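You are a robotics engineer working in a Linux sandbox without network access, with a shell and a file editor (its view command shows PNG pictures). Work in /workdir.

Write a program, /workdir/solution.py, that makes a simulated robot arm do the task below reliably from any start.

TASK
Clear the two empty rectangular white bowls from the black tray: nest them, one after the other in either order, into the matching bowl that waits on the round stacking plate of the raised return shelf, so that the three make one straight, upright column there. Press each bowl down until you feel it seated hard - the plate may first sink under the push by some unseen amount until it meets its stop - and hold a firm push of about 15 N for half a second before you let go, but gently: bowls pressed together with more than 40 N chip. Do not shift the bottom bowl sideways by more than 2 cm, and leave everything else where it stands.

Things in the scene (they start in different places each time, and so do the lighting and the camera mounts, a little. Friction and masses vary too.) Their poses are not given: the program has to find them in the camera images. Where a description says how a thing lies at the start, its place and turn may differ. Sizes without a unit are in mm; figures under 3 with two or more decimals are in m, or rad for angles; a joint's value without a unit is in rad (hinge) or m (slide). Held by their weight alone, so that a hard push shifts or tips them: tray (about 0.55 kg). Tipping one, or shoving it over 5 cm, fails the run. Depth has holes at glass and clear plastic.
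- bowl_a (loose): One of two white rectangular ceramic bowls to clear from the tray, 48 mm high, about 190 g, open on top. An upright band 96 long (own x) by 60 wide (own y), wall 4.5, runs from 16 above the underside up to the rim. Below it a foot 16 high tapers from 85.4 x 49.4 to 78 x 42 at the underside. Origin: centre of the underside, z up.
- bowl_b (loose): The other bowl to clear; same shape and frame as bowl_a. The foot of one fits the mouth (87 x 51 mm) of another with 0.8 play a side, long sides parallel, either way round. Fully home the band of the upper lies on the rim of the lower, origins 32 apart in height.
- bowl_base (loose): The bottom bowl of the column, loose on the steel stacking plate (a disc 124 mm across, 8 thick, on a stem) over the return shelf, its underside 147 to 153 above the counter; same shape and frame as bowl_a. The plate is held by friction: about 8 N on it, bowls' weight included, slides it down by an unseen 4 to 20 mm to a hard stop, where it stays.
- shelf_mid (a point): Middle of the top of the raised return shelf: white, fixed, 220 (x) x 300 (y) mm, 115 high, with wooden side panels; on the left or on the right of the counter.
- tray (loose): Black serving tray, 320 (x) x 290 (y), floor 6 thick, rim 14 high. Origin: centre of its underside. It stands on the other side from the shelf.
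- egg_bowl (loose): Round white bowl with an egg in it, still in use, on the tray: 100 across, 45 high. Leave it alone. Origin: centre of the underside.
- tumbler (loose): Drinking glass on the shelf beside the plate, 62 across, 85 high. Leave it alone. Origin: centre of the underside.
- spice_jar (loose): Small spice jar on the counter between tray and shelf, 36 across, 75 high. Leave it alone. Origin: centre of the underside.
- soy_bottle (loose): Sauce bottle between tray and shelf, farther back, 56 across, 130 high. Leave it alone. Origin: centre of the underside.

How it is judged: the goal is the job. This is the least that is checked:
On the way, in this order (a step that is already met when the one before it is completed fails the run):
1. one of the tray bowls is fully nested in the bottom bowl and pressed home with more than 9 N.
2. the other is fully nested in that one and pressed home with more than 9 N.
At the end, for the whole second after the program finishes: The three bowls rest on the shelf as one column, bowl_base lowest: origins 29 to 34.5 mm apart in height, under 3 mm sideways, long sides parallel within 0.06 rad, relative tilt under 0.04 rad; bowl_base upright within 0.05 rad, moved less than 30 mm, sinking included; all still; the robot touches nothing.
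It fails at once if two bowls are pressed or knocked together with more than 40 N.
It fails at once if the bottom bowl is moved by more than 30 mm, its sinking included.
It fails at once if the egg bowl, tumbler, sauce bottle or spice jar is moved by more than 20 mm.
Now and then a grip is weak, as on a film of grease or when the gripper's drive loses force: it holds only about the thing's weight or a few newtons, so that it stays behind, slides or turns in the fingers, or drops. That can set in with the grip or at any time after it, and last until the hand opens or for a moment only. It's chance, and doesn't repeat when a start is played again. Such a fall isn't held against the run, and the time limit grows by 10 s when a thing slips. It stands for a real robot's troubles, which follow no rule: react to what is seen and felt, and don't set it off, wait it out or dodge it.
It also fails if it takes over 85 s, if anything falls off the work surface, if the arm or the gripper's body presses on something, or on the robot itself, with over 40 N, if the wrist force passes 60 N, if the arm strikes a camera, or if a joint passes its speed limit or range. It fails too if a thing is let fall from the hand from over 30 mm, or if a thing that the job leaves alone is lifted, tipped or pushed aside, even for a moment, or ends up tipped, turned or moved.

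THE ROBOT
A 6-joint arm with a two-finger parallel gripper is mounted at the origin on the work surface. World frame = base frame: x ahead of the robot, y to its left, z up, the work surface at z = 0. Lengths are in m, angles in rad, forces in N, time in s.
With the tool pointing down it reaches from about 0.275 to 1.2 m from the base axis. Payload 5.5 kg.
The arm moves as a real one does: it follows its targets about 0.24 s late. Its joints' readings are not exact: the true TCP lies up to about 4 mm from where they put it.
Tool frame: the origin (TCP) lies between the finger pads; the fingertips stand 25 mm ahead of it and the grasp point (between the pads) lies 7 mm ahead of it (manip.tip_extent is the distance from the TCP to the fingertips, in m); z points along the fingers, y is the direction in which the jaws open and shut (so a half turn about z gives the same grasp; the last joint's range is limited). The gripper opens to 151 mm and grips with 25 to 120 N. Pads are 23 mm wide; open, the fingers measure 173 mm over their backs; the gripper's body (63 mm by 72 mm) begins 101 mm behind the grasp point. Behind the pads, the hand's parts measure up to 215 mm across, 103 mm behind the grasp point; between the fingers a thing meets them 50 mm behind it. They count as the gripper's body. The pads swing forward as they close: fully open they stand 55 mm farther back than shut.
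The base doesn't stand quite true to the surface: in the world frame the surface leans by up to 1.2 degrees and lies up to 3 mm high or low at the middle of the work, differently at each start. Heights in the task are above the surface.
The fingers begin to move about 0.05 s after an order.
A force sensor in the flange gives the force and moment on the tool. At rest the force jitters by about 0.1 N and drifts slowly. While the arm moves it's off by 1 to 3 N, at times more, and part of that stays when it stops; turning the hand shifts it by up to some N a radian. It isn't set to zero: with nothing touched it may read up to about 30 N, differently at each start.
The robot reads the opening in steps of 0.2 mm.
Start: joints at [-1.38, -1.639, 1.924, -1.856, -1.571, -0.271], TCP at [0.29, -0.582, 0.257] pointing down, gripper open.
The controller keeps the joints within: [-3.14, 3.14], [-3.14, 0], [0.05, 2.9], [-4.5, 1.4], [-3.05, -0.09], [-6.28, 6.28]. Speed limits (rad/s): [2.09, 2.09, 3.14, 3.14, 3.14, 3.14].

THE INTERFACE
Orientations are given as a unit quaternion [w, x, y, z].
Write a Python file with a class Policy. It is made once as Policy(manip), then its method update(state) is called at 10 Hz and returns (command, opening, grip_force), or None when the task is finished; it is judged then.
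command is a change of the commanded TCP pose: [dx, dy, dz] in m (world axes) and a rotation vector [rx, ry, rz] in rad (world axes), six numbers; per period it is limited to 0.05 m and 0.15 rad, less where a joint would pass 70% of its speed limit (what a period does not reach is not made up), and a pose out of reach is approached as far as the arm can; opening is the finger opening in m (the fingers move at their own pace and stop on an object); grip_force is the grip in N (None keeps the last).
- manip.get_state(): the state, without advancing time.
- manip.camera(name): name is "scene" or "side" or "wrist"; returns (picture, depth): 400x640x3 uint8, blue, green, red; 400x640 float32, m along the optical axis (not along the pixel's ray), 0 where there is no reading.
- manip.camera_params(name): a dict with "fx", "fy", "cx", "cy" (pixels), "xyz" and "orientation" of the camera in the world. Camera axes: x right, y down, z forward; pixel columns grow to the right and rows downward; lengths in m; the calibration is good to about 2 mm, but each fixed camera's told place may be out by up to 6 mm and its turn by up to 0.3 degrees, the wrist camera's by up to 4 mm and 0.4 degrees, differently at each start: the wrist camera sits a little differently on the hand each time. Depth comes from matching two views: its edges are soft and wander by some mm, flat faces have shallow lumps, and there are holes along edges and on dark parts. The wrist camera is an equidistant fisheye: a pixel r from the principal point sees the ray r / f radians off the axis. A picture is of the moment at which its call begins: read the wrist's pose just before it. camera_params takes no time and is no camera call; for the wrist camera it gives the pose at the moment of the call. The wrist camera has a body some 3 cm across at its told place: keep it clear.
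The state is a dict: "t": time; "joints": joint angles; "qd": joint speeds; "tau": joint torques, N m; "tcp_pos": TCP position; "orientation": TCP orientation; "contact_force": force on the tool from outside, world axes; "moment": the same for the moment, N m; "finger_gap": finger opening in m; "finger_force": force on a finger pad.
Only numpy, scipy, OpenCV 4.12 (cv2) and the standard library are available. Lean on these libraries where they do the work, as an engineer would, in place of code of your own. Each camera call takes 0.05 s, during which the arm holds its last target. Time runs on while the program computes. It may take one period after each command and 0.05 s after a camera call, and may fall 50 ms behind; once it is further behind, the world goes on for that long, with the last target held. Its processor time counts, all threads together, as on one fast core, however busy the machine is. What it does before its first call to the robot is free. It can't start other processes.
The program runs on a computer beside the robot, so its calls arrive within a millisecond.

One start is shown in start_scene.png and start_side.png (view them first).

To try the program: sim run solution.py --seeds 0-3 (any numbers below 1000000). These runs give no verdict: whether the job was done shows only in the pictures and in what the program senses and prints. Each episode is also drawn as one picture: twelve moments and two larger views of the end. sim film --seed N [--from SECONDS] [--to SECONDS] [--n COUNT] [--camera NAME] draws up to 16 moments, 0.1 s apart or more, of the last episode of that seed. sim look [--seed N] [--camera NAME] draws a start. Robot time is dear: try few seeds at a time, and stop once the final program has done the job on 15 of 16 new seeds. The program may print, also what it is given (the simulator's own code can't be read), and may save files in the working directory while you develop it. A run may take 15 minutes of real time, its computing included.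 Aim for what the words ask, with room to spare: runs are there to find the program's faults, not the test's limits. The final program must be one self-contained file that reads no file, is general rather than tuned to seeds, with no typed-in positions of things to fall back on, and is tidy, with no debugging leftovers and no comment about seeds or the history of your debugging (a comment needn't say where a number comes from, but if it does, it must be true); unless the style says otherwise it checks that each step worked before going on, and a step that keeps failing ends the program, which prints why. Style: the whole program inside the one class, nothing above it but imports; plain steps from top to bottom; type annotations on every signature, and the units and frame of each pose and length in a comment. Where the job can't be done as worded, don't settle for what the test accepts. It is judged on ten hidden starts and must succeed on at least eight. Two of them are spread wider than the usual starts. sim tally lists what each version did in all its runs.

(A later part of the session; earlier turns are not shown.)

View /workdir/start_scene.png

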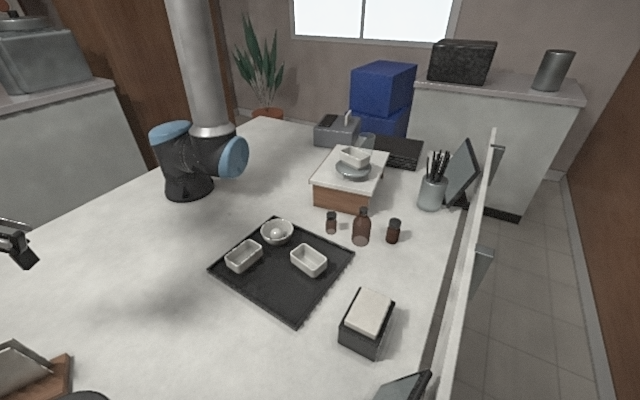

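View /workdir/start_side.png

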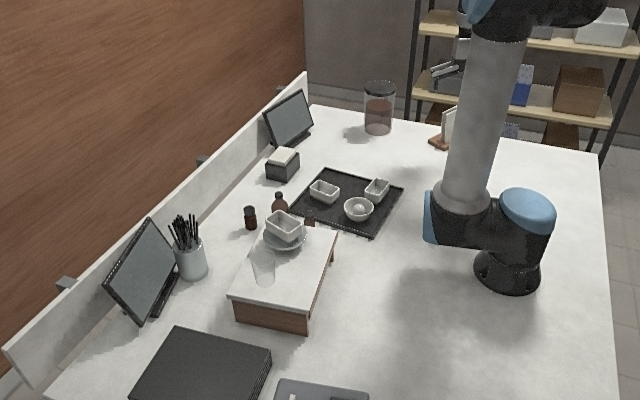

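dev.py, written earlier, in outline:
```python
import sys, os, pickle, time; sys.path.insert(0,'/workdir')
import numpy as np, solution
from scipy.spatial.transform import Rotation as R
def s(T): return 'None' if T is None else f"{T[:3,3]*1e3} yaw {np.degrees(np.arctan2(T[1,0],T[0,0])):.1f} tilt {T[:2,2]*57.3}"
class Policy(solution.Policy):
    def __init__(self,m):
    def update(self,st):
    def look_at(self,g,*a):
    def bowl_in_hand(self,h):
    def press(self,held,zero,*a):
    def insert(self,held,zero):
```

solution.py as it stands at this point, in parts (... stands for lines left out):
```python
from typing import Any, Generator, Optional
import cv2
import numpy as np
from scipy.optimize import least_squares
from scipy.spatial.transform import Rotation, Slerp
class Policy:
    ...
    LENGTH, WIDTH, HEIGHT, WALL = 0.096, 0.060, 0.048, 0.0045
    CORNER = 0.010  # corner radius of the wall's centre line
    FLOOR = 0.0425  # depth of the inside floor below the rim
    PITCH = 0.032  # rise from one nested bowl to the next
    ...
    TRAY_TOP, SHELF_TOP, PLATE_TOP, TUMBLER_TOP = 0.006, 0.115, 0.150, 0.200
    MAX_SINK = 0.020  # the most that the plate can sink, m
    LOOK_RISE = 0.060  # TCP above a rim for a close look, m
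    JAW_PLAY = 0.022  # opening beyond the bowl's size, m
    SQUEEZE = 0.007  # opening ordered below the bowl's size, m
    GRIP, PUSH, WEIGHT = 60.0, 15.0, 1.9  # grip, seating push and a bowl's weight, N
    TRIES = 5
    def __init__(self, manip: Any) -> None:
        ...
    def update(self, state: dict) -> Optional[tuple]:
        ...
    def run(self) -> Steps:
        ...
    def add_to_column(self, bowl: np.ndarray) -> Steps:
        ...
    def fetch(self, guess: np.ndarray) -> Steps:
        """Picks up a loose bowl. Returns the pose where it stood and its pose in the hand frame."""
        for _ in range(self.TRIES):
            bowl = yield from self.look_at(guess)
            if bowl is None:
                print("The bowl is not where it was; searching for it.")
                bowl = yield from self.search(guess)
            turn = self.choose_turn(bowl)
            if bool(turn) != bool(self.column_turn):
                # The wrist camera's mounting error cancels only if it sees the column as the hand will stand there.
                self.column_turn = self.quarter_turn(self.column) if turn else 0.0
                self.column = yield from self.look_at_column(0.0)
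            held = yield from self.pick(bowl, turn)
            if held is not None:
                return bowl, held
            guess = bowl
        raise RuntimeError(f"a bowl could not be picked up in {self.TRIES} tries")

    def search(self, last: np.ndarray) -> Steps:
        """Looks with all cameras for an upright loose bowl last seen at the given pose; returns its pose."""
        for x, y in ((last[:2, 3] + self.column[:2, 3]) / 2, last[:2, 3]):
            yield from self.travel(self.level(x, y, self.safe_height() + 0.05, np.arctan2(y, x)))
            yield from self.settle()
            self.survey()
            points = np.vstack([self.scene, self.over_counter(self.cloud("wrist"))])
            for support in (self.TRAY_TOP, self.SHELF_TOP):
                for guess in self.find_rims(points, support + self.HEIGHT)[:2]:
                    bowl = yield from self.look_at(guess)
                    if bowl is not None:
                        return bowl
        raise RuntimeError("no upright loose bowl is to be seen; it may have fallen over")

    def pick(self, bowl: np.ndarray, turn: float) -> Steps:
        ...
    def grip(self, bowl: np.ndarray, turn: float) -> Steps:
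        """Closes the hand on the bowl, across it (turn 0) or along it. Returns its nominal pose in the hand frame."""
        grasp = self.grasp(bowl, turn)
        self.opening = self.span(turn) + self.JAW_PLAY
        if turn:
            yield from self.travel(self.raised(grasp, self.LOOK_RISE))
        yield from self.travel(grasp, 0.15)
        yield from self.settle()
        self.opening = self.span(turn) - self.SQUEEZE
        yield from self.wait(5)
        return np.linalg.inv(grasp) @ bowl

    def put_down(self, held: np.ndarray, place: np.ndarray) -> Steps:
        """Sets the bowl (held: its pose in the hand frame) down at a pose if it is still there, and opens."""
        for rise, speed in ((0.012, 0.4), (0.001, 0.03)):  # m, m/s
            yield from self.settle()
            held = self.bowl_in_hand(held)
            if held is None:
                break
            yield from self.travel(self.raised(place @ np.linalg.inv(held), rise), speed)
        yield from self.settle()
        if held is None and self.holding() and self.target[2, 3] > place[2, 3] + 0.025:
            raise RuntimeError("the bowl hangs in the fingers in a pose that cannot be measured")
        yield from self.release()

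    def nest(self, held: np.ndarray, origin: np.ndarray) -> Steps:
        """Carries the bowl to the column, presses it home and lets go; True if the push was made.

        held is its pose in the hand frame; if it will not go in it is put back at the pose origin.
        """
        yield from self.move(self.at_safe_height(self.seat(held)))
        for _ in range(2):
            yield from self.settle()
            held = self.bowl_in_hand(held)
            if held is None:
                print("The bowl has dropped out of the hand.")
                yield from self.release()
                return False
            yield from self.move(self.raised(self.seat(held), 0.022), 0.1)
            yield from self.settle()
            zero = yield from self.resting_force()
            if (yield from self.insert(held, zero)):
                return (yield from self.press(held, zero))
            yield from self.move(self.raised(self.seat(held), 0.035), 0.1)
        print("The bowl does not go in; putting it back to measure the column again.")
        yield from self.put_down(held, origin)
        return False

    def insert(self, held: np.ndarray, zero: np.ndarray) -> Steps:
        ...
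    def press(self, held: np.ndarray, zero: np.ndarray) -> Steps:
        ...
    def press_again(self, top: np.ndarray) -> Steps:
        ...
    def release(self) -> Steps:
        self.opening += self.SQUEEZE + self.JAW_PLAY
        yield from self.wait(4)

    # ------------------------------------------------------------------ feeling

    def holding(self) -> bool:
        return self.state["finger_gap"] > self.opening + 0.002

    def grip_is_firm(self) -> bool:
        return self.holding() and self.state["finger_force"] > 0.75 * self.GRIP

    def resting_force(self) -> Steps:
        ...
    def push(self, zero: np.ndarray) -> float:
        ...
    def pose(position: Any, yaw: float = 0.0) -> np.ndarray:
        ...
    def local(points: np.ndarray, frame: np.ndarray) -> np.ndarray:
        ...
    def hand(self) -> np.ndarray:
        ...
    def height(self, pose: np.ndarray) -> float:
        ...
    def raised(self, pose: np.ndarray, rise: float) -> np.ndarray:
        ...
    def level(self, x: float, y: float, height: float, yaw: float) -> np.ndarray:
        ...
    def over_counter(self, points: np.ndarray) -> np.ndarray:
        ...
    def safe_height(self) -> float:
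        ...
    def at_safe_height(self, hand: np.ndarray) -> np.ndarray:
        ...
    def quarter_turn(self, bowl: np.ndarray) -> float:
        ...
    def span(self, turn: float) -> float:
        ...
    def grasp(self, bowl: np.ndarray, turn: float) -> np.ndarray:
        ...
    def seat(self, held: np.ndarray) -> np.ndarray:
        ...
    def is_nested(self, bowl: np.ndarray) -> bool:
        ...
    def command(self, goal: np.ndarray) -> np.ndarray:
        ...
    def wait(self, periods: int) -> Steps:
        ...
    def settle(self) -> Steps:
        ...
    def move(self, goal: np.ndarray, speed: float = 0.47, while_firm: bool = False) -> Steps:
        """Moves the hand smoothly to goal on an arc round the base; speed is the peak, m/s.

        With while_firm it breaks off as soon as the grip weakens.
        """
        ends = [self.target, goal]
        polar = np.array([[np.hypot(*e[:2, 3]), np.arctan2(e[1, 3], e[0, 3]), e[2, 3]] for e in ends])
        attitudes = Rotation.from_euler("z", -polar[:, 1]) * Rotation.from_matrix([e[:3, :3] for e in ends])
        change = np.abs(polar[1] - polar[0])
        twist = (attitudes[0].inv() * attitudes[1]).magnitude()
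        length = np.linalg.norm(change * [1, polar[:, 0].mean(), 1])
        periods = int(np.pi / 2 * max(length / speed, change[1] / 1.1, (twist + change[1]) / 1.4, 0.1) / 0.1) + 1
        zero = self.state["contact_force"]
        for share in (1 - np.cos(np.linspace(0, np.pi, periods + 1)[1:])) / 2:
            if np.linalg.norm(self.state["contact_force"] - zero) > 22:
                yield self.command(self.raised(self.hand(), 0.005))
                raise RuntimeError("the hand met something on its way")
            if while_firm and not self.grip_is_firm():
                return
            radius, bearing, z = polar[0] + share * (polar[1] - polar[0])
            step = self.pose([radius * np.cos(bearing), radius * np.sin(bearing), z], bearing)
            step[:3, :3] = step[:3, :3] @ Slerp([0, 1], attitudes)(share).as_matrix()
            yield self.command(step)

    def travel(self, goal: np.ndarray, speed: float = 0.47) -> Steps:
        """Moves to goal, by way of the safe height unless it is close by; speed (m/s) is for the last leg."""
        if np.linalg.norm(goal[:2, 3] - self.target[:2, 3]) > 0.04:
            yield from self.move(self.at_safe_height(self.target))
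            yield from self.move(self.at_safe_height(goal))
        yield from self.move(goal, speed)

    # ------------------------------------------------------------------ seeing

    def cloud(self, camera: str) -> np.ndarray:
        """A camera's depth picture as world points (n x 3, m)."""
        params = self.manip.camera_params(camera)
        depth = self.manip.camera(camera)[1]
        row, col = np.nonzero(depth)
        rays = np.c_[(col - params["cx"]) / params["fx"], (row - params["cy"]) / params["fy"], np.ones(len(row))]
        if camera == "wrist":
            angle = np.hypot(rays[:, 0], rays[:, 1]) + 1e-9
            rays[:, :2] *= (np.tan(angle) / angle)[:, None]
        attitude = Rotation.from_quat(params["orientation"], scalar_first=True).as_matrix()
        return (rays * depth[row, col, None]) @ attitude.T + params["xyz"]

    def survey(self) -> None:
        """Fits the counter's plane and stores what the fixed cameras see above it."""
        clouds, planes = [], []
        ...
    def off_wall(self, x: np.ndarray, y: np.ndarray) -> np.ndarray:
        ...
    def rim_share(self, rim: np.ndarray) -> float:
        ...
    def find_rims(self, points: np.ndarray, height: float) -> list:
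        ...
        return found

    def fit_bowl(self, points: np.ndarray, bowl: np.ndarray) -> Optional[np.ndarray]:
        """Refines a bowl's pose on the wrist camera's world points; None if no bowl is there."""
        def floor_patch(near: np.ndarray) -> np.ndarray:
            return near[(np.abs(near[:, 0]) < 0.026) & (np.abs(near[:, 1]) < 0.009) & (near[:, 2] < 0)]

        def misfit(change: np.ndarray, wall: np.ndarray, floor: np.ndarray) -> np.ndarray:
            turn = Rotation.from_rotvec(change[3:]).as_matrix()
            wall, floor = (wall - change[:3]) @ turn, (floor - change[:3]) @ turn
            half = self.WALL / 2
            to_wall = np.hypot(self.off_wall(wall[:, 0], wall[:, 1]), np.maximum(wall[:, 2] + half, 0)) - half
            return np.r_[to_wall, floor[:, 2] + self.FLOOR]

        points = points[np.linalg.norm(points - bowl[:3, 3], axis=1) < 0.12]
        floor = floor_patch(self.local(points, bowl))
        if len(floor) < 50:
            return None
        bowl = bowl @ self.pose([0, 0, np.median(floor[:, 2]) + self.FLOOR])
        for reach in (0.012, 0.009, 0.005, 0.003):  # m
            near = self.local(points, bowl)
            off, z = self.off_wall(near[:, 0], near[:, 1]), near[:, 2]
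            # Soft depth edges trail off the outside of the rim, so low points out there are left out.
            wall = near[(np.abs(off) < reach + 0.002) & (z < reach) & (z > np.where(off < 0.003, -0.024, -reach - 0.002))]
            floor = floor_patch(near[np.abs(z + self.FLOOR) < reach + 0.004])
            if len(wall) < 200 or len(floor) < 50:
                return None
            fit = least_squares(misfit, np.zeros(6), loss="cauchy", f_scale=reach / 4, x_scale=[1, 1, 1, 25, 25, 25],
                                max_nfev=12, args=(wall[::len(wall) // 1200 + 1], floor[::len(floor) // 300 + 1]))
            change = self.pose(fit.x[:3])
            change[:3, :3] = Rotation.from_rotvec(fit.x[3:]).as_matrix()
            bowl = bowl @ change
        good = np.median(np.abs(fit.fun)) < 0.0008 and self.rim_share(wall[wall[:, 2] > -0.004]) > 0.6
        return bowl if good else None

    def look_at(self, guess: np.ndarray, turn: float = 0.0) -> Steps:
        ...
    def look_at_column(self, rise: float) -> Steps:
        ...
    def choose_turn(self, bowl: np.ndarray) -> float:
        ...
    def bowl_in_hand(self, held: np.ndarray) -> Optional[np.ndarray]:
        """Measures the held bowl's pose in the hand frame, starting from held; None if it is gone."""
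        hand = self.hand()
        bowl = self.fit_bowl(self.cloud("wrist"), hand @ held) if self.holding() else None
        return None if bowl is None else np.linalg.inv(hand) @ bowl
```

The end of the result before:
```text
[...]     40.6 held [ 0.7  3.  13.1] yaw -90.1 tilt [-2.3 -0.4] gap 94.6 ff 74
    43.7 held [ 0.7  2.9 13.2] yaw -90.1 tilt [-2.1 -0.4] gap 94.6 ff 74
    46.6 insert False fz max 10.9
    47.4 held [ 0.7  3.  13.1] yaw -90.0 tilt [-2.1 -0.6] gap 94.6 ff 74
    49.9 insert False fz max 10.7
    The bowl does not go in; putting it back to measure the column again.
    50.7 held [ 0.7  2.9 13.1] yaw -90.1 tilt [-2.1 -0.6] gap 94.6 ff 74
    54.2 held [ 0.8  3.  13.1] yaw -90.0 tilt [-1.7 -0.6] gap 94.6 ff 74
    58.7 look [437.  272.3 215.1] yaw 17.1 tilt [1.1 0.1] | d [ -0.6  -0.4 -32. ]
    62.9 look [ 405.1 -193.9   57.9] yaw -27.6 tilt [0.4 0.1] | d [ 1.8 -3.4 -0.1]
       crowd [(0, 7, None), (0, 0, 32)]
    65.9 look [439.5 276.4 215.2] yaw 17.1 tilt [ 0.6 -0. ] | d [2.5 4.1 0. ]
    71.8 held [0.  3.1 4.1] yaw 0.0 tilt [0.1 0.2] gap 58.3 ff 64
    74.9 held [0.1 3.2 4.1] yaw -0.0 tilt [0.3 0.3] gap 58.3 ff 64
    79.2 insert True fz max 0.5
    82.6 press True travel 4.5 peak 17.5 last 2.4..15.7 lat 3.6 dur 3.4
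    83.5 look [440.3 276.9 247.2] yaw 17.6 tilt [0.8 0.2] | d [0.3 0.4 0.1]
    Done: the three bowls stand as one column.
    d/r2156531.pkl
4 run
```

```bash
cd /workdir; cp solution.py old.py; cat > edit.py <<'E'
s=open('solution.py').read()
def between(a,b,new):
    global s
    i=s.index(a); j=s.index(b,i) if b else len(s); s=s[:i]+new+s[j:]
def rep(a,b):
    global s
    assert s.count(a)==1,a; s=s.replace(a,b)
between("        def misfit(","        floor = floor_patch(self.local",'''        def misfit(change: np.ndarray, wall: np.ndarray, side: np.ndarray, floor: np.ndarray) -> np.ndarray:
            turn = Rotation.from_rotvec(change[3:]).as_matrix()
            wall, floor = (wall - change[:3]) @ turn, (floor - change[:3]) @ turn
            half = self.WALL / 2
            off, up = self.off_wall(wall[:, 0], wall[:, 1]), wall[:, 2] + half
            to_wall = np.where(up > 0, np.hypot(off, up), side * off) - half  # rounded rim, or the face in view
            return np.r_[to_wall, floor[:, 2] + self.FLOOR]

        eye = self.manip.camera_params("wrist")["xyz"]
        points = points[np.linalg.norm(points - bowl[:3, 3], axis=1) < 0.12]
''')
between("            fit = least_squares(","            change = self.pose(fit",'''            wall, floor = wall[::len(wall) // 1500 + 1], floor[::len(floor) // 300 + 1]
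            nearer = wall + 0.001 * (self.local(eye, bowl) - wall)
            side = np.sign(self.off_wall(*nearer.T[:2]) - self.off_wall(*wall.T[:2]))  # +1: outer face in view
            fit = least_squares(misfit, np.zeros(6), loss="cauchy", f_scale=reach / 4, x_scale=[1, 1, 1, 25, 25, 25],
                                max_nfev=12, args=(wall, side, floor))
''')
rep('''    def cloud(self, camera: str) -> np.ndarray:
        """A camera's depth picture as world points (n x 3, m)."""
        params = self.manip.camera_params(camera)
        depth = self.manip.camera(camera)[1]
        row, col = np.nonzero(depth)
''','''    def cloud(self, camera: str) -> np.ndarray:
        """A camera's depth picture as world points (n x 3, m)."""
        params = self.manip.camera_params(camera)
        depth = self.manip.camera(camera)[1]
        valid = depth > 0
        if camera == "wrist":  # leave out the points that float between an edge and what lies behind it
            nearest = cv2.erode(np.where(valid, depth, np.inf).astype(np.float32), np.ones((3, 3)))
            valid &= depth - nearest < 0.012
        row, col = np.nonzero(valid)
''')
rep('''            held = yield from self.pick(bowl, turn)
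            if held is not None:
                return bowl, held
            guess = bowl
''','''            guess = bowl
            if turn:
                bowl = yield from self.look_at(guess, turn)
            held = None if bowl is None else (yield from self.pick(bowl, turn))
            if held is not None:
                return bowl, held
''')
rep('''        if turn:
            yield from self.travel(self.raised(grasp, self.LOOK_RISE))
        yield from self.travel(grasp, 0.15)
''','''        yield from self.move(grasp, 0.15)
''')
rep('''                for guess in self.find_rims(points, support + self.HEIGHT)[:2]:
                    bowl''','''                for guess in self.find_rims(points, support + self.HEIGHT):
                    if np.linalg.norm(guess[:2, 3] - self.column[:2, 3]) < self.WIDTH:
                        continue
                    bowl''')
open('solution.py','w').write(s)
E
python3 edit.py; cat > t2.py <<'E'
import pickle,numpy as np,solution,old,glob,sys,time
from scipy.spatial.transform import Rotation as R
np.set_printoptions(precision=1,suppress=True,linewidth=170)
class M:
    def camera(s,c): return s.f[3]
    def camera_params(s,c): return s.f[2]
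L=pickle.load(open('d/w0.pkl','rb'));m=M()
for i in (0,1,9,12,13,14,16):
  m.f=L[i];t,z=L[i][0]
  for mod in (old,solution):
    p=mod.Policy(m);P=p.cloud('wrist');T=p.fit_bowl(P,p.pose([t[0],t[1],z],t[2]));g=np.random.default_rng(0);E=[]
    if T is None: print(i,mod.__name__,None);continue
    t0=time.process_time()
    for k in range(20):
        D=p.pose(g.uniform(-.007,.007,3),g.uniform(-.1,.1));D[:3,:3]=R.from_rotvec(g.uniform(-.1,.1,3)).as_matrix()@D[:3,:3]
        U=p.fit_bowl(P,T@D)
        if U is not None: E.append(np.r_[(U-T)[:3,3]*1e3,np.degrees(R.from_matrix(U[:3,:3]@T[:3,:3].T).magnitude())])
    print(i,mod.__name__,T[:3,3]*1e3,round(np.degrees(np.arctan2(T[1,0],T[0,0])),1),T[:2,2]*57.3,len(E),np.abs(E).max(0),round((time.process_time()-t0)/20,3))
E
python3 t2.py
```

```text
0 old [508.2 275.7 201.4] 153.9 [ 0.  -0.8] 20 [0.  0.1 0.1 0.3] 0.047
0 solution [508.3 275.6 201.4] 154.1 [-0.1 -0.9] 20 [0.1 0.  0.1 0.2] 0.049
1 old [507.9 275.6 201.3] 153.4 [-0.2 -0.9] 20 [3.8 1.9 0.2 0.7] 0.042
1 solution [507.9 275.7 201.3] 153.4 [-0.2 -0.9] 20 [0.1 0.  0.1 0.3] 0.044
9 old [ 386.1 -240.4   55.1] 124.4 [-0.3 -0.7] 20 [0.  0.  0.1 0.2] 0.048
9 solution [ 386.2 -240.4   55.1] 124.4 [-0.3 -0.7] 20 [0.1 0.1 0.1 0.2] 0.064
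12 old [ 386.  -240.4   54.9] 124.0 [-0.2 -0.9] 20 [2.4 3.5 0.1 0.6] 0.048
12 solution [ 386.  -240.4   54.9] 124.0 [-0.3 -0.9] 20 [0.  0.  0.1 0.2] 0.051
13 old [ 385.8 -240.6   54.7] 124.0 [-0.3 -0.8] 20 [2.4 3.6 0.1 0.7] 0.062
13 solution [ 385.7 -240.6   54.7] 123.9 [-0.3 -0.7] 20 [0.  0.  0.  0.2] 0.089
14 old [ 385.  -241.2   54.7] 119.9 [-0.1 -0.7] 20 [2.2 3.7 0.1 0.6] 0.046
14 solution [ 385.1 -241.2   54.7] 119.9 [-0.  -0.7] 20 [0.  0.1 0.1 0.2] 0.084
16 old [ 377.6 -246.    54.9] 119.5 [-1.  -1.3] 20 [0.  0.  0.1 0.1] 0.047
16 solution None
```

```bash
cd /workdir; sed -i 's/np.median(np.abs(fit.fun)) < 0.0008/np.median(np.abs(fit.fun)) < 0.0012/' solution.py; cat > t3.py <<'E'
import pickle,numpy as np,solution
from scipy.optimize import least_squares as ls
def spy(*a,**k):
    global last; last=ls(*a,**k); return last
solution.least_squares=spy
class M:
    def camera(s,c): return s.f[3]
    def camera_params(s,c): return s.f[2]
L=pickle.load(open('d/w0.pkl','rb'));m=M();p=solution.Policy(m)
for i in (1,2,12,14,15,16):
    m.f=L[i];t,z=L[i][0];P=p.cloud('wrist');T=p.fit_bowl(P,p.pose([t[0],t[1],z],t[2]));print(i,T is not None,np.median(abs(last.fun))*1e3)
m.f=L[10];P=p.cloud('wrist')
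for i in (9,16):
  m.f=L[i];P=p.cloud('wrist')
  for g in ([.365,-.108,.052],[.45,-.3,.055],[.385,-.24,.055],[.42,-.22,.055]):
    T=p.fit_bowl(P,p.pose(g,.5));print('bad',i,g,T is not None,np.median(abs(last.fun))*1e3)
E
python3 t3.py
cat > force.py <<'E'
import sys,os; sys.path.insert(0,'/workdir')
import dev, numpy as np
MODE=open('/workdir/mode').read().strip()
class Policy(dev.Policy):
    once=True
    def choose_turn(self,b):
        t=super().choose_turn(b)
        return self.quarter_turn(b) if MODE=='len' else t
    def move(self,goal,speed=.47,while_firm=False):
        for i,c in enumerate(super().move(goal,speed,while_firm)):
            if self.once and MODE=='drop' and while_firm and i==3: self.once=False;self.drop=3;print('DROP',self.state['tcp_pos'])
            yield c
    def insert(self,held,zero):
        if self.once and MODE in('crook','fall'):
            self.once=False
            if MODE=='crook': yield from self.move(self.target@self.pose([.009,0,-.002])); yield from self.settle()
            self.drop=4; yield from self.wait(8)
        return (yield from super().insert(held,zero))
    drop=0
    def grip_is_firm(self):
        if MODE=='back' and self.once and self.height(self.target)>.15: self.once=False; self.fake=2
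        if getattr(self,'fake',0): self.fake-=1; return False
        return super().grip_is_firm()
    def update(self,st):
        r=super().update(st)
        if self.drop and r: self.drop-=1; return r[0],.061,r[2]
        return r
E
echo none > mode; sim run force.py --seeds 24-25 | grep -v drawn;  echo len > mode; sim run force.py --seeds 25-26 | grep -v drawn
```

```text
1 True 0.4267100112459847
2 True 0.42269898834394054
12 True 0.4219695182680217
14 True 0.3968553772967739
15 True 0.41100937756929956
16 True 0.9282347982037115
bad 9 [0.365, -0.108, 0.052] False 0.9282347982037115
bad 9 [0.45, -0.3, 0.055] False 0.9067920223037949
bad 9 [0.385, -0.24, 0.055] False 0.7330206553057391
bad 9 [0.42, -0.22, 0.055] False 1.163863648105361
bad 16 [0.365, -0.108, 0.052] False 1.163863648105361
bad 16 [0.45, -0.3, 0.055] False 1.163863648105361
bad 16 [0.385, -0.24, 0.055] False 0.7041142657332881
bad 16 [0.42, -0.22, 0.055] False 0.7109961545907529
seed 24: ran (43.63 s, 0.68 s of it while the program computed)
  peaks (forces smoothed over 0.04 s; joint_speed as a share of its limit): {'wrist_N': 15.64, 'joint_speed': 0.3}
  printed:
    2.8 look [ 461.1 -256.8  190.3] yaw 2.9 tilt [-1.1 -1. ] | d [ 7.1  1.2 -2.8]
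    7.0 look [450.  272.4  55.1] yaw -12.6 tilt [-1.  -1.1] | d [ 5.7  8.7 -0.7]
       crowd [(0, 0, 39), (0, 0, None)]
    9.3 held [-0.4  3.4  4.4] yaw 0.6 tilt [-0.1  0.1] gap 58.5 ff 64
    13.3 held [-0.4  3.4  4.4] yaw 0.6 tilt [0.  0.1] gap 58.5 ff 64
    17.7 insert True fz max 0.6
    24.3 press True travel 12.8 peak 17.3 last 1.6..15.3 lat 3.9 dur 6.6
    25.2 look [ 460.9 -257.5  213.9] yaw 3.3 tilt [-0.8 -1. ] | d [ 0.1 -0.2 -8.4]
    28.8 look [555.6 163.8  54.4] yaw 99.9 tilt [-0.5 -1.1] | d [-2.7  2.1 -1.5]
       crowd [(3, 0, 73), (0, 0, None)]
    31.0 held [0.2 3.4 4.4] yaw 0.6 tilt [-0. -0.] gap 58.5 ff 64
    34.3 held [0.2 3.4 4.4] yaw 0.7 tilt [-0.  -0.1] gap 58.5 ff 65
    38.6 insert True fz max 0.8
    41.2 press True travel 4.4 peak 16.6 last 1.9..16.6 lat 3.3 dur 2.6
    42.1 look [ 460.5 -258.3  245.9] yaw 3.3 tilt [-0.9 -1. ] | d [ 0.  -0.4 -0. ]
    Done: the three bowls stand as one column.
    d/r2157816.pkl
seed 25: ran (50.13 s, 0.28 s of it while the program computed)
  peaks (forces smoothed over 0.04 s; joint_speed as a share of its limit): {'wrist_N': 15.74, 'joint_speed': 0.46}
  printed:
    4.6 look [439.  275.9 201.1] yaw 17.5 tilt [ 0.6 -0.2] | d [5.9 0.  2.7]
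    8.0 look [ 362.3 -278.4   59. ] yaw -28.2 tilt [0.6 0.4] | d [ 3.8 -0.2  0.7]
       crowd [(0, 0, 36), (0, 0, None)]
    10.2 held [0.1 3.1 4.1] yaw 0.1 tilt [ 0.1 -0.1] gap 58.3 ff 64
    13.5 held [0.2 3.1 4.1] yaw 0.0 tilt [ 0.  -0.1] gap 58.3 ff 64
    17.8 insert True fz max 0.2
    28.3 press True travel 22.5 peak 17.1 last 1.6..15.4 lat 3.4 dur 10.6
    29.2 look [439.7 276.5 215.2] yaw 17.9 tilt [0.7 0. ] | d [  0.2   0.4 -18. ]
    32.4 look [ 403.2 -190.4   58. ] yaw -27.4 tilt [0.4 0.4] | d [ 5.8 -2.1  0.8]
       crowd [(0, 0, None), (0, 0, 35)]
    34.1 WEAK=True ff=18.5 at [ 403.4 -190.6   53.3]
    The grip is weak; opening to grip again.
    35.4 look [ 404.6 -187.5   57.8] yaw -27.2 tilt [0.7 0.4] | d [ 1.4  2.9 -0.2]
       crowd [(0, 0, None), (0, 0, 35)]
    37.2 WEAK=False ff=65.2 at [ 405.  -188.    53.4]
    37.6 held [0.1 3.1 4.1] yaw 0.1 tilt [-0.1 -0.1] gap 58.3 ff 64
    40.7 held [0.2 3.1 4.1] yaw 0.1 tilt [0.  0.1] gap 58.3 ff 64
    45.0 insert True fz max 0.6
    47.7 press True travel 4.7 peak 16.5 last 2.0..16.4 lat 3.4 dur 2.8
    48.6 look [440.3 276.9 247.2] yaw 18.2 tilt [ 0.6 -0.1] | d [0.1 0.3 0. ]
    Done: the three bowls stand as one column.
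    d/r2158033.pkl
2 run
seed 25: ran (64.22 s, 0.32 s of it while the program computed)
  peaks (forces smoothed over 0.04 s; joint_speed as a share of its limit): {'wrist_N': 19.27, 'joint_speed': 0.46}
  printed:
    4.6 look [438.9 275.8 201.2] yaw 17.4 tilt [ 0.5 -0.2] | d [ 5.8 -0.2  2.8]
    8.1 look [ 362.4 -278.4   59. ] yaw -28.1 tilt [0.6 0.5] | d [ 3.9 -0.2  0.7]
       crowd [(0, 0, 36), (0, 0, None)]
    12.1 look [436.5 272.  201.3] yaw 17.0 tilt [1.2 0.4] | d [-2.4 -3.8  0.1]
    18.1 look [ 363.7 -283.3   59. ] yaw -28.3 tilt [0.6 0.5] | d [ 1.3 -4.8 -0. ]
    20.3 held [-0.2  3.  13. ] yaw 90.0 tilt [-0.5  0.1] gap 94.6 ff 74
    26.1 held [-0.2  2.9 13.1] yaw 90.0 tilt [-0.2  0.2] gap 94.6 ff 74
    30.4 insert True fz max 0.3
    41.0 press True travel 22.6 peak 17.5 last 1.8..15.3 lat 5.3 dur 10.6
    42.0 look [436.9 271.9 215.2] yaw 16.9 tilt [1.1 0.2] | d [ -0.1  -0.2 -18.1]
    46.2 look [ 403.3 -190.4   57.9] yaw -27.2 tilt [0.4 0.3] | d [ 5.9 -2.2  0.7]
       crowd [(0, 0, None), (0, 0, 35)]
    48.6 look [ 398.9 -191.3   58. ] yaw -27.5 tilt [1.2 0.2] | d [-4.5 -0.9  0.1]
    50.8 held [-0.3  3.1 12.8] yaw -89.9 tilt [-0.4 -0. ] gap 94.6 ff 74
    54.0 held [-0.2  3.  12.8] yaw -89.9 tilt [-0.4  0. ] gap 94.6 ff 74
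    58.3 insert True fz max 0.4
    61.8 press True travel 4.5 peak 18.9 last 2.4..15.5 lat 4.6 dur 3.5
    62.7 look [437.5 272.1 247.1] yaw 16.4 tilt [1.1 0.5] | d [ 0.1  0.1 -0. ]
    Done: the three bowls stand as one column.
    d/r2158986.pkl
seed 26: ran (62.11 s, 0.41 s of it while the program computed)
  peaks (forces smoothed over 0.04 s; joint_speed as a share of its limit): {'wrist_N': 15.95, 'joint_speed': 0.41}
  printed:
    5.1 look [621.4 341.9 191.6] yaw 37.1 tilt [0.4 0.4] | d [-0.7 -2.2 -0.1]
    8.8 look [ 643.7 -309.8   52.7] yaw -62.4 tilt [-0.2  0.3] | d [ 0.4 -3.4  1.9]
       crowd [(0, 0, 45), (0, 0, None)]
    12.5 look [624.2 344.3 191.7] yaw 37.0 tilt [0.1 0.2] | d [2.8 2.4 0.1]
    17.8 look [ 641.  -312.1   52.8] yaw -62.6 tilt [0.4 0.5] | d [-2.6 -2.3  0.1]
    20.0 held [ 0.2  1.2 13.4] yaw -90.2 tilt [-0. -0.] gap 94.6 ff 75
    25.1 held [ 0.3  1.4 13.4] yaw -90.3 tilt [ 0.  -0.1] gap 94.6 ff 75
    29.5 insert True fz max 0.5
    38.4 press True travel 18.6 peak 17.0 last 1.3..15.4 lat 3.5 dur 8.9
    39.4 look [624.8 344.9 209.5] yaw 37.2 tilt [0.1 0.2] | d [  0.5   0.4 -14.2]
    44.3 look [ 519.5 -321.9   53.6] yaw -10.2 tilt [0.4 0.2] | d [-3.7 -6.6  2.4]
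       crowd [(0, 0, 48), (0, 0, None)]
    46.6 look [ 523.3 -322.3   53.6] yaw -10.1 tilt [0.1 0.6] | d [ 3.8 -0.4  0. ]
    48.9 held [ 0.1  1.3 13.3] yaw 89.7 tilt [ 0.3 -0.1] gap 94.6 ff 74
    52.6 held [ 0.1  1.4 13.3] yaw 89.6 tilt [0.2 0. ] gap 94.6 ff 74
    57.0 insert True fz max 0.2
    59.6 press True travel 4.4 peak 16.0 last 1.2..15.9 lat 3.7 dur 2.6
    60.6 look [625.5 345.3 241.6] yaw 37.1 tilt [0.  0.3] | d [0.6 0.3 0.1]
    Done: the three bowls stand as one column.
    d/r2158801.pkl
2 run
```

```bash
cd /workdir; cat > edit.py <<'E'
s=open('solution.py').read()
def between(a,b,new):
    global s
    i=s.index(a); j=s.index(b,i) if b else len(s); s=s[:i]+new+s[j:]
def rep(a,b):
    global s
    assert s.count(a)==1,a; s=s.replace(a,b)
between("    def travel(","    # ------------------------------------------------------------------ seeing",'''    def travel(self, goal: np.ndarray, speed: float = 0.47) -> Steps:
        """Moves up, across and down to goal, crossing at the safe height unless it is close by.

        speed (m/s) is the peak on the way down.
        """
        crossing = max(self.height(self.target), self.height(goal))  # m
        if np.linalg.norm(goal[:2, 3] - self.target[:2, 3]) > 0.04:
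            crossing = self.safe_height()
        for end in (self.target, goal):
            yield from self.move(self.raised(end, max(crossing - self.height(end), 0)))
        yield from self.move(goal, speed)

''')
rep('''        ends = [self.target, goal]
''','''        if np.allclose(goal, self.target, atol=1e-4):
            return
        ends = [self.target, goal]
''')
between("            if held is None:\n                break","    def nest(",'''            if held is None:
                yield from self.open_if_empty()
                return
            goal = self.raised(place @ np.linalg.inv(held), rise)
            if goal[2, 3] < self.target[2, 3]:
                yield from self.travel(goal, speed)
        yield from self.settle()
        yield from self.release()

''')
rep('''                print("The bowl has dropped out of the hand.")
                yield from self.release()
''','''                yield from self.open_if_empty()
''')
rep('''        yield from self.wait(4)

''','''        yield from self.wait(4)

    def open_if_empty(self) -> Steps:
        """Opens the hand when the bowl is no longer seen in it, unless that would let it fall."""
        yield from self.wait(3)
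        if self.holding():
            raise RuntimeError("the bowl hangs in the fingers in a pose that cannot be measured")
        print("The bowl has left the hand.")
        yield from self.release()

''')
between("        hand = self.hand()\n        bowl = self.fit_bowl(self.cloud",None,'''        if not self.holding():
            return None
        hand, points = self.hand(), self.cloud("wrist")
        for swing in (0.0, 0.35, -0.35):  # it may have turned between the pads
            swung = np.eye(4)
            swung[:3, :3] = Rotation.from_euler("y", swing).as_matrix()
            bowl = self.fit_bowl(points, hand @ swung @ held)
            if bowl is not None:
                return np.linalg.inv(hand) @ bowl
        return None
''')
open('solution.py','w').write(s)
E
python3 edit.py; for m in "drop 27-28" "back 29" "crook 30-31" "fall 32"; do set -- $m; echo $1 > mode; echo "== $1"; sim run force.py --seeds $2 | grep -vE 'crowd|printed|pkl| run$'; done
```

```text
== drop
seed 27: ran (46.34 s, 1.64 s of it while the program computed)
  peaks (forces smoothed over 0.04 s; joint_speed as a share of its limit): {'wrist_N': 15.81, 'joint_speed': 0.39}
    3.3 look [ 468.  -291.7  192.1] yaw 24.5 tilt [-1.  -0.3] | d [ 1.9 -8.5 -0.5]
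    6.8 look [673.5 233.9  58.3] yaw 88.2 tilt [-1.  -0.9] | d [ 9.1 -0.1  0.3]
    9.0 held [-0.4 -2.2  4.2] yaw -0.1 tilt [0.1 0.2] gap 58.3 ff 65
    DROP [0.7 0.2 0.1]
    9.4 WEAK=True ff=0.0 at [672.9 233.2 103.8]
    The bowl is slipping; setting it down.
    10.2 held None gap 53.0 ff 0
    The bowl has left the hand.
    11.8 look None | d None
    The bowl is not where it was; searching for it.
    17.2 look [514.4 156.4  55.9] yaw 5.1 tilt [-0.9 -0.3] | d [ 3.5 -1.7  0.9]
    18.9 WEAK=False ff=65.7 at [515.1 156.4  51.4]
    19.3 held [-0.1 -2.3  4.2] yaw 0.2 tilt [ 0.1 -0.1] gap 58.3 ff 65
    23.0 held [-0.1 -2.3  4.3] yaw 0.2 tilt [ 0.  -0.1] gap 58.3 ff 65
    27.2 insert True fz max 0.8
    35.5 press True travel 16.6 peak 17.9 last 2.3..15.1 lat 4.2 dur 8.2
    36.4 look [ 468.1 -292.4  212. ] yaw 24.9 tilt [-0.9 -0.4] | d [  0.5  -0.3 -12.1]
    40.2 look None | d None
    The bowl is not where it was; searching for it.
    Stopped: no upright loose bowl is to be seen; it may have fallen over
seed 28: ran (51.55 s, 0.8 s of it while the program computed)
  peaks (forces smoothed over 0.04 s; joint_speed as a share of its limit): {'wrist_N': 16.35, 'joint_speed': 0.37}
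    4.7 look [605.8 259.8 200.5] yaw 17.0 tilt [-1.2 -0.2] | d [ 7.8  1.6 -1.4]
    8.1 look [ 482.7 -291.8   52.4] yaw -51.6 tilt [-0.6  0.4] | d [ 3.7 -8.8 -3.4]
    10.4 held [-0.9  1.8  4.3] yaw 0.1 tilt [-0.  0.] gap 58.5 ff 64
    DROP [ 0.5 -0.3  0.1]
    10.9 WEAK=True ff=0.0 at [ 482.3 -292.    98.5]
    The bowl is slipping; setting it down.
    11.6 held None gap 53.0 ff 0
    The bowl has left the hand.
    13.4 look [ 495.9 -299.4   52.5] yaw -45.8 tilt [-0.7  0.4] | d [13.2 -7.6  0.1]
    15.2 WEAK=False ff=65.4 at [ 496.3 -299.8   48. ]
    15.6 held [-1.   1.7  4.3] yaw 0.2 tilt [-0.2 -0. ] gap 58.5 ff 65
    19.0 held [-1.1  1.9  4.3] yaw 0.3 tilt [-0.1  0.1] gap 58.5 ff 64
    23.2 insert True fz max 1.3
    30.6 press True travel 13.8 peak 17.5 last 2.5..15.6 lat 4.3 dur 7.4
    31.6 look [606.3 259.8 223.2] yaw 16.9 tilt [-1.2 -0.1] | d [ 0.8  0.1 -9.3]
    35.5 look [ 420.2 -168.9   52.3] yaw 41.1 tilt [-1.1 -0.3] | d [ 1.3 -2.9 -3.1]
    37.8 held [-0.5  1.8  4.4] yaw 0.4 tilt [ 0.  -0.1] gap 58.5 ff 64
    41.4 held [-0.4  1.8  4.5] yaw 0.2 tilt [0.1 0.1] gap 58.5 ff 64
    45.6 insert True fz max 0.4
    49.1 press True travel 4.5 peak 17.7 last 1.4..15.7 lat 4.9 dur 3.5
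    50.0 look [606.6 259.9 255.2] yaw 17.3 tilt [-0.9 -0.2] | d [0.6 0.1 0. ]
    Done: the three bowls stand as one column.
seed 27 drawn, picture: /workdir/pics/film_38_27.png
seed 28 drawn, picture: /workdir/pics/film_38_28.png
== back
seed 29: ran (52.02 s, 0.32 s of it while the program computed)
  peaks (forces smoothed over 0.04 s; joint_speed as a share of its limit): {'wrist_N': 14.78, 'joint_speed': 0.39}
    4.8 look [539.6 299.8 194.5] yaw 74.5 tilt [-0.   1.1] | d [ 4.6 -0.7  6.1]
    8.3 look [ 441.6 -244.1   60.8] yaw 17.8 tilt [0.1 1. ] | d [-0.8 -3.   6. ]
    10.4 held [0.1 0.3 4.2] yaw -0.1 tilt [-0.2  0.2] gap 58.3 ff 64
    The bowl is slipping; setting it down.
    11.5 held [0.1 0.1 4.3] yaw 0.2 tilt [-0.2  0.2] gap 58.3 ff 64
    12.7 held [0.2 0.3 4.3] yaw 0.2 tilt [-0.2  0.2] gap 58.3 ff 64
    15.2 look [ 441.1 -243.9   61. ] yaw 17.8 tilt [0. 1.] | d [-0.6  0.1  0.2]
    17.3 held [0.2 0.2 4.1] yaw -0.2 tilt [-0.3  0.3] gap 58.3 ff 64
    20.6 held [0.2 0.2 4.1] yaw -0.1 tilt [-0.   0.1] gap 58.3 ff 64
    24.8 insert True fz max 0.8
    32.0 press True travel 15.9 peak 16.5 last 2.2..16.5 lat 4.2 dur 7.1
    32.9 look [539.8 300.2 215.2] yaw 74.7 tilt [-0.  1.] | d [  0.1  -0.2 -11.3]
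    36.7 look [ 505.4 -346.4   62.6] yaw 20.6 tilt [-0.1  1.1] | d [-3.1 -3.4  5.9]
    38.9 held [-0.   0.2  4.2] yaw 0.2 tilt [-0.2  0.1] gap 58.3 ff 64
    42.5 held [0.1 0.  4.2] yaw 0.5 tilt [ 0. -0.] gap 58.3 ff 64
    46.8 insert True fz max 0.6
    49.6 press True travel 4.8 peak 16.4 last 2.2..16.2 lat 3.7 dur 2.9
    50.5 look [539.8 300.7 247.3] yaw 74.9 tilt [0.1 1.1] | d [ 0.  -0.1  0. ]
    Done: the three bowls stand as one column.
seed 29 drawn, picture: /workdir/pics/film_39_29.png
== crook
seed 30: ran (68.0 s, 0.6 s of it while the program computed)
  peaks (forces smoothed over 0.04 s; joint_speed as a share of its limit): {'wrist_N': 16.83, 'joint_speed': 0.41}
    4.6 look [449.5 222.1 191.9] yaw -8.1 tilt [-1.2  0.1] | d [-1.5  0.1 -0.4]
    7.3 look [ 519.8 -111.    50.9] yaw -45.1 tilt [-1.2  0.5] | d [ 0.9 -2.9 -2.1]
    9.6 held [-0.1  0.3  4.4] yaw 0.2 tilt [-0.1 -0. ] gap 58.5 ff 64
    12.2 held [-0.3  0.4  4.3] yaw 0.2 tilt [-0.2  0.1] gap 58.5 ff 64
    14.3 WEAK=True ff=0.0 at [457.6 220.7 239.6]
    14.7 WEAK=False ff=66.6 at [457.9 220.7 239.8]
    15.8 insert False fz max 5.2
    16.6 held [-8.7  0.5 -9.6] yaw -0.3 tilt [-11.7   0.1] gap 57.5 ff 66
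    19.6 insert False fz max 5.2
    The bowl does not go in; putting it back to measure the column again.
    20.4 held [-8.7  0.4 -9.5] yaw -0.1 tilt [-11.8   0. ] gap 57.5 ff 66
    23.4 held [-8.6  0.4 -9.6] yaw -0.1 tilt [-11.8   0.2] gap 57.5 ff 66
    27.6 look [444.6 222.9 188.4] yaw -8.3 tilt [-1.2  0.4] | d [ -4.5   0.4 -35.4]
    30.0 look [ 520.4 -111.3   50.9] yaw -45.2 tilt [-1.2  0.7] | d [ 0.6 -0.3  0.1]
    32.1 held [-0.1  0.3  4.3] yaw 0.3 tilt [-0.2  0.1] gap 58.5 ff 65
    34.8 held [-0.1  0.4  4.2] yaw 0.1 tilt [-0.1  0. ] gap 58.5 ff 65
    39.1 insert True fz max 0.7
    46.5 press True travel 14.3 peak 18.5 last 1.7..15.0 lat 3.8 dur 7.4
    47.5 look [445.  223.7 210.7] yaw -8.1 tilt [-1.4  0.1] | d [ 0.8  0.4 -9.7]
    51.9 look [ 441.2 -232.    51.1] yaw 15.7 tilt [-0.8  0.1] | d [ 0.3 -3.8 -2.4]
    54.1 held [-0.   0.5  4.3] yaw 0.1 tilt [-0.1  0.3] gap 58.5 ff 64
    58.0 held [0.  0.4 4.3] yaw 0.0 tilt [-0.1  0.1] gap 58.5 ff 64
    62.3 insert True fz max 0.3
    65.6 press True travel 4.3 peak 17.1 last 2.3..15.4 lat 3.4 dur 3.3
    66.5 look [445.  224.5 242.8] yaw -8.3 tilt [-1.1  0.2] | d [0.4 0.4 0.1]
    Done: the three bowls stand as one column.
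seed 31: ran (72.33 s, 0.23 s of it while the program computed)
  peaks (forces smoothed over 0.04 s; joint_speed as a share of its limit): {'wrist_N': 16.52, 'joint_speed': 0.4}
    3.1 look [ 508.1 -126.5  200.5] yaw -62.9 tilt [-0.9  0. ] | d [ 3.1 -6.9 -1.2]
    6.3 look [436.1 339.3  55. ] yaw -17.6 tilt [-1.1 -0.1] | d [ 9.6 -2.4 -4.2]
    8.5 held [-0.5 -2.9  4. ] yaw -0.8 tilt [-0.1  0.2] gap 58.3 ff 64
    11.7 held [-0.5 -2.9  4. ] yaw -0.7 tilt [0.  0.3] gap 58.3 ff 64
    13.7 WEAK=True ff=0.0 at [ 514.2 -133.5  248.4]
    14.1 WEAK=False ff=66.2 at [ 514.4 -133.7  248.7]
    15.1 insert False fz max 4.8
    15.9 held [-8.3 -2.8 -9.6] yaw -1.0 tilt [-11.6   0.3] gap 57.5 ff 66
    16.6 WEAK=True ff=22.6 at [ 513.8 -133.6  262. ]
    16.7 WEAK=False ff=69.5 at [ 514.  -133.9  262.1]
    18.8 insert False fz max 6.0
    The bowl does not go in; putting it back to measure the column again.
    19.7 held [ -8.1  -2.8 -12.1] yaw -0.7 tilt [-14.2   0.4] gap 57.2 ff 70
    23.1 held [ -8.1  -3.1 -12.1] yaw -0.3 tilt [-14.2   0.5] gap 57.2 ff 70
    27.7 look [ 506.1 -122.8  198.6] yaw -62.7 tilt [-1.  -0.3] | d [ -1.4   3.9 -33.9]
    30.6 look [436.3 339.6  54.9] yaw -18.0 tilt [-1.2 -0.2] | d [ 0.2  0.3 -0.1]
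    32.4 WEAK=True ff=23.4 at [436.7 339.7  50.2]
    The grip is weak; opening to grip again.
    33.7 look [435.2 336.8  54.9] yaw -18.3 tilt [-1.1 -0.2] | d [-1.1 -2.8 -0.1]
    35.4 WEAK=False ff=64.9 at [435.9 337.   50.5]
    35.8 held [-0.3 -2.8  4.2] yaw -0.9 tilt [-0.2  0.3] gap 58.3 ff 64
    39.0 held [-0.3 -2.9  4.1] yaw -0.7 tilt [-0.1  0.3] gap 58.3 ff 64
    43.3 insert True fz max 0.9
    52.2 press True travel 18.3 peak 17.6 last 1.5..15.3 lat 4.1 dur 8.9
    53.1 look [ 506.2 -123.3  216.9] yaw -62.8 tilt [-1.1 -0.1] | d [  0.6  -0.3 -13.7]
    56.6 look [429.3 225.9  54.3] yaw 38.9 tilt [-1.4  0. ] | d [14.8 -1.8 -3.9]
    58.8 held [-0.2 -2.9  4.1] yaw -0.5 tilt [-0.1 -0.1] gap 58.3 ff 64
    62.2 held [-0.2 -3.   4.1] yaw -0.5 tilt [-0.1 -0. ] gap 58.3 ff 64
    66.4 insert True fz max 0.1
    69.9 press True travel 4.6 peak 17.6 last 1.2..15.4 lat 5.1 dur 3.5
    70.8 look [ 505.8 -124.   248.9] yaw -62.5 tilt [-0.8 -0.3] | d [ 0.2 -0.5 -0. ]
    Done: the three bowls stand as one column.
seed 30 drawn, picture: /workdir/pics/film_41_30.png
seed 31 drawn, picture: /workdir/pics/film_41_31.png
== fall
seed 32: ran (45.8 s, 0.3 s of it while the program computed)
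  peaks (forces smoothed over 0.04 s; joint_speed as a share of its limit): {'wrist_N': 17.23, 'joint_speed': 0.37}
    3.5 look [ 478.  -238.9  200.1] yaw -99.0 tilt [-0.7  0.2] | d [ 5.8 -5.8  1.1]
    7.0 look [476.3 301.2  55.3] yaw 6.4 tilt [-0.6 -0.3] | d [4.4 1.3 0.5]
    9.2 held [-0.   1.   4.2] yaw -0.6 tilt [-0.1  0.4] gap 58.3 ff 64
    12.7 held [0.1 0.9 4.3] yaw -0.7 tilt [0.  0.3] gap 58.3 ff 64
    14.0 WEAK=True ff=0.0 at [ 476.5 -238.5  249.7]
    14.8 insert False fz max 2.4
    15.5 held None gap 53.0 ff 0
    The bowl has left the hand.
    17.0 look [ 478.3 -238.6  228.1] yaw -98.9 tilt [-0.6  0.3] | d [ 0.5  0.3 -4. ]
    The bowl is in the column but has not been pressed home; gripping it again.
    19.1 WEAK=False ff=65.8 at [ 478.3 -238.7  223.2]
    19.1 held [0.2 1.  4. ] yaw -0.5 tilt [0.  0.1] gap 58.1 ff 66
    25.1 press True travel 9.4 peak 19.0 last 2.2..15.1 lat 5.0 dur 6.0
    26.1 look [ 479.9 -239.3  218.9] yaw -98.8 tilt [-0.8  0.2] | d [  2.1  -0.4 -13.2]
    30.4 look [619.1 177.5  56.3] yaw 37.6 tilt [-0.6 -0.1] | d [3.2 0.6 0.4]
    32.5 held [-0.   0.9  4.3] yaw -0.1 tilt [-0.  0.] gap 58.3 ff 65
    36.5 held [0.1 0.8 4.3] yaw -0.1 tilt [-0.  -0.2] gap 58.3 ff 65
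    40.8 insert True fz max 0.6
    43.4 press True travel 4.4 peak 16.2 last 1.6..16.2 lat 4.3 dur 2.6
    44.3 look [ 480.1 -239.5  250.9] yaw -98.6 tilt [-0.7  0.2] | d [ 0.4 -0.2 -0.1]
    Done: the three bowls stand as one column.
seed 32 drawn, picture: /workdir/pics/film_42_32.png
```

View /workdir/pics/film_38_27.png

View /workdir/pics/film_41_31.png

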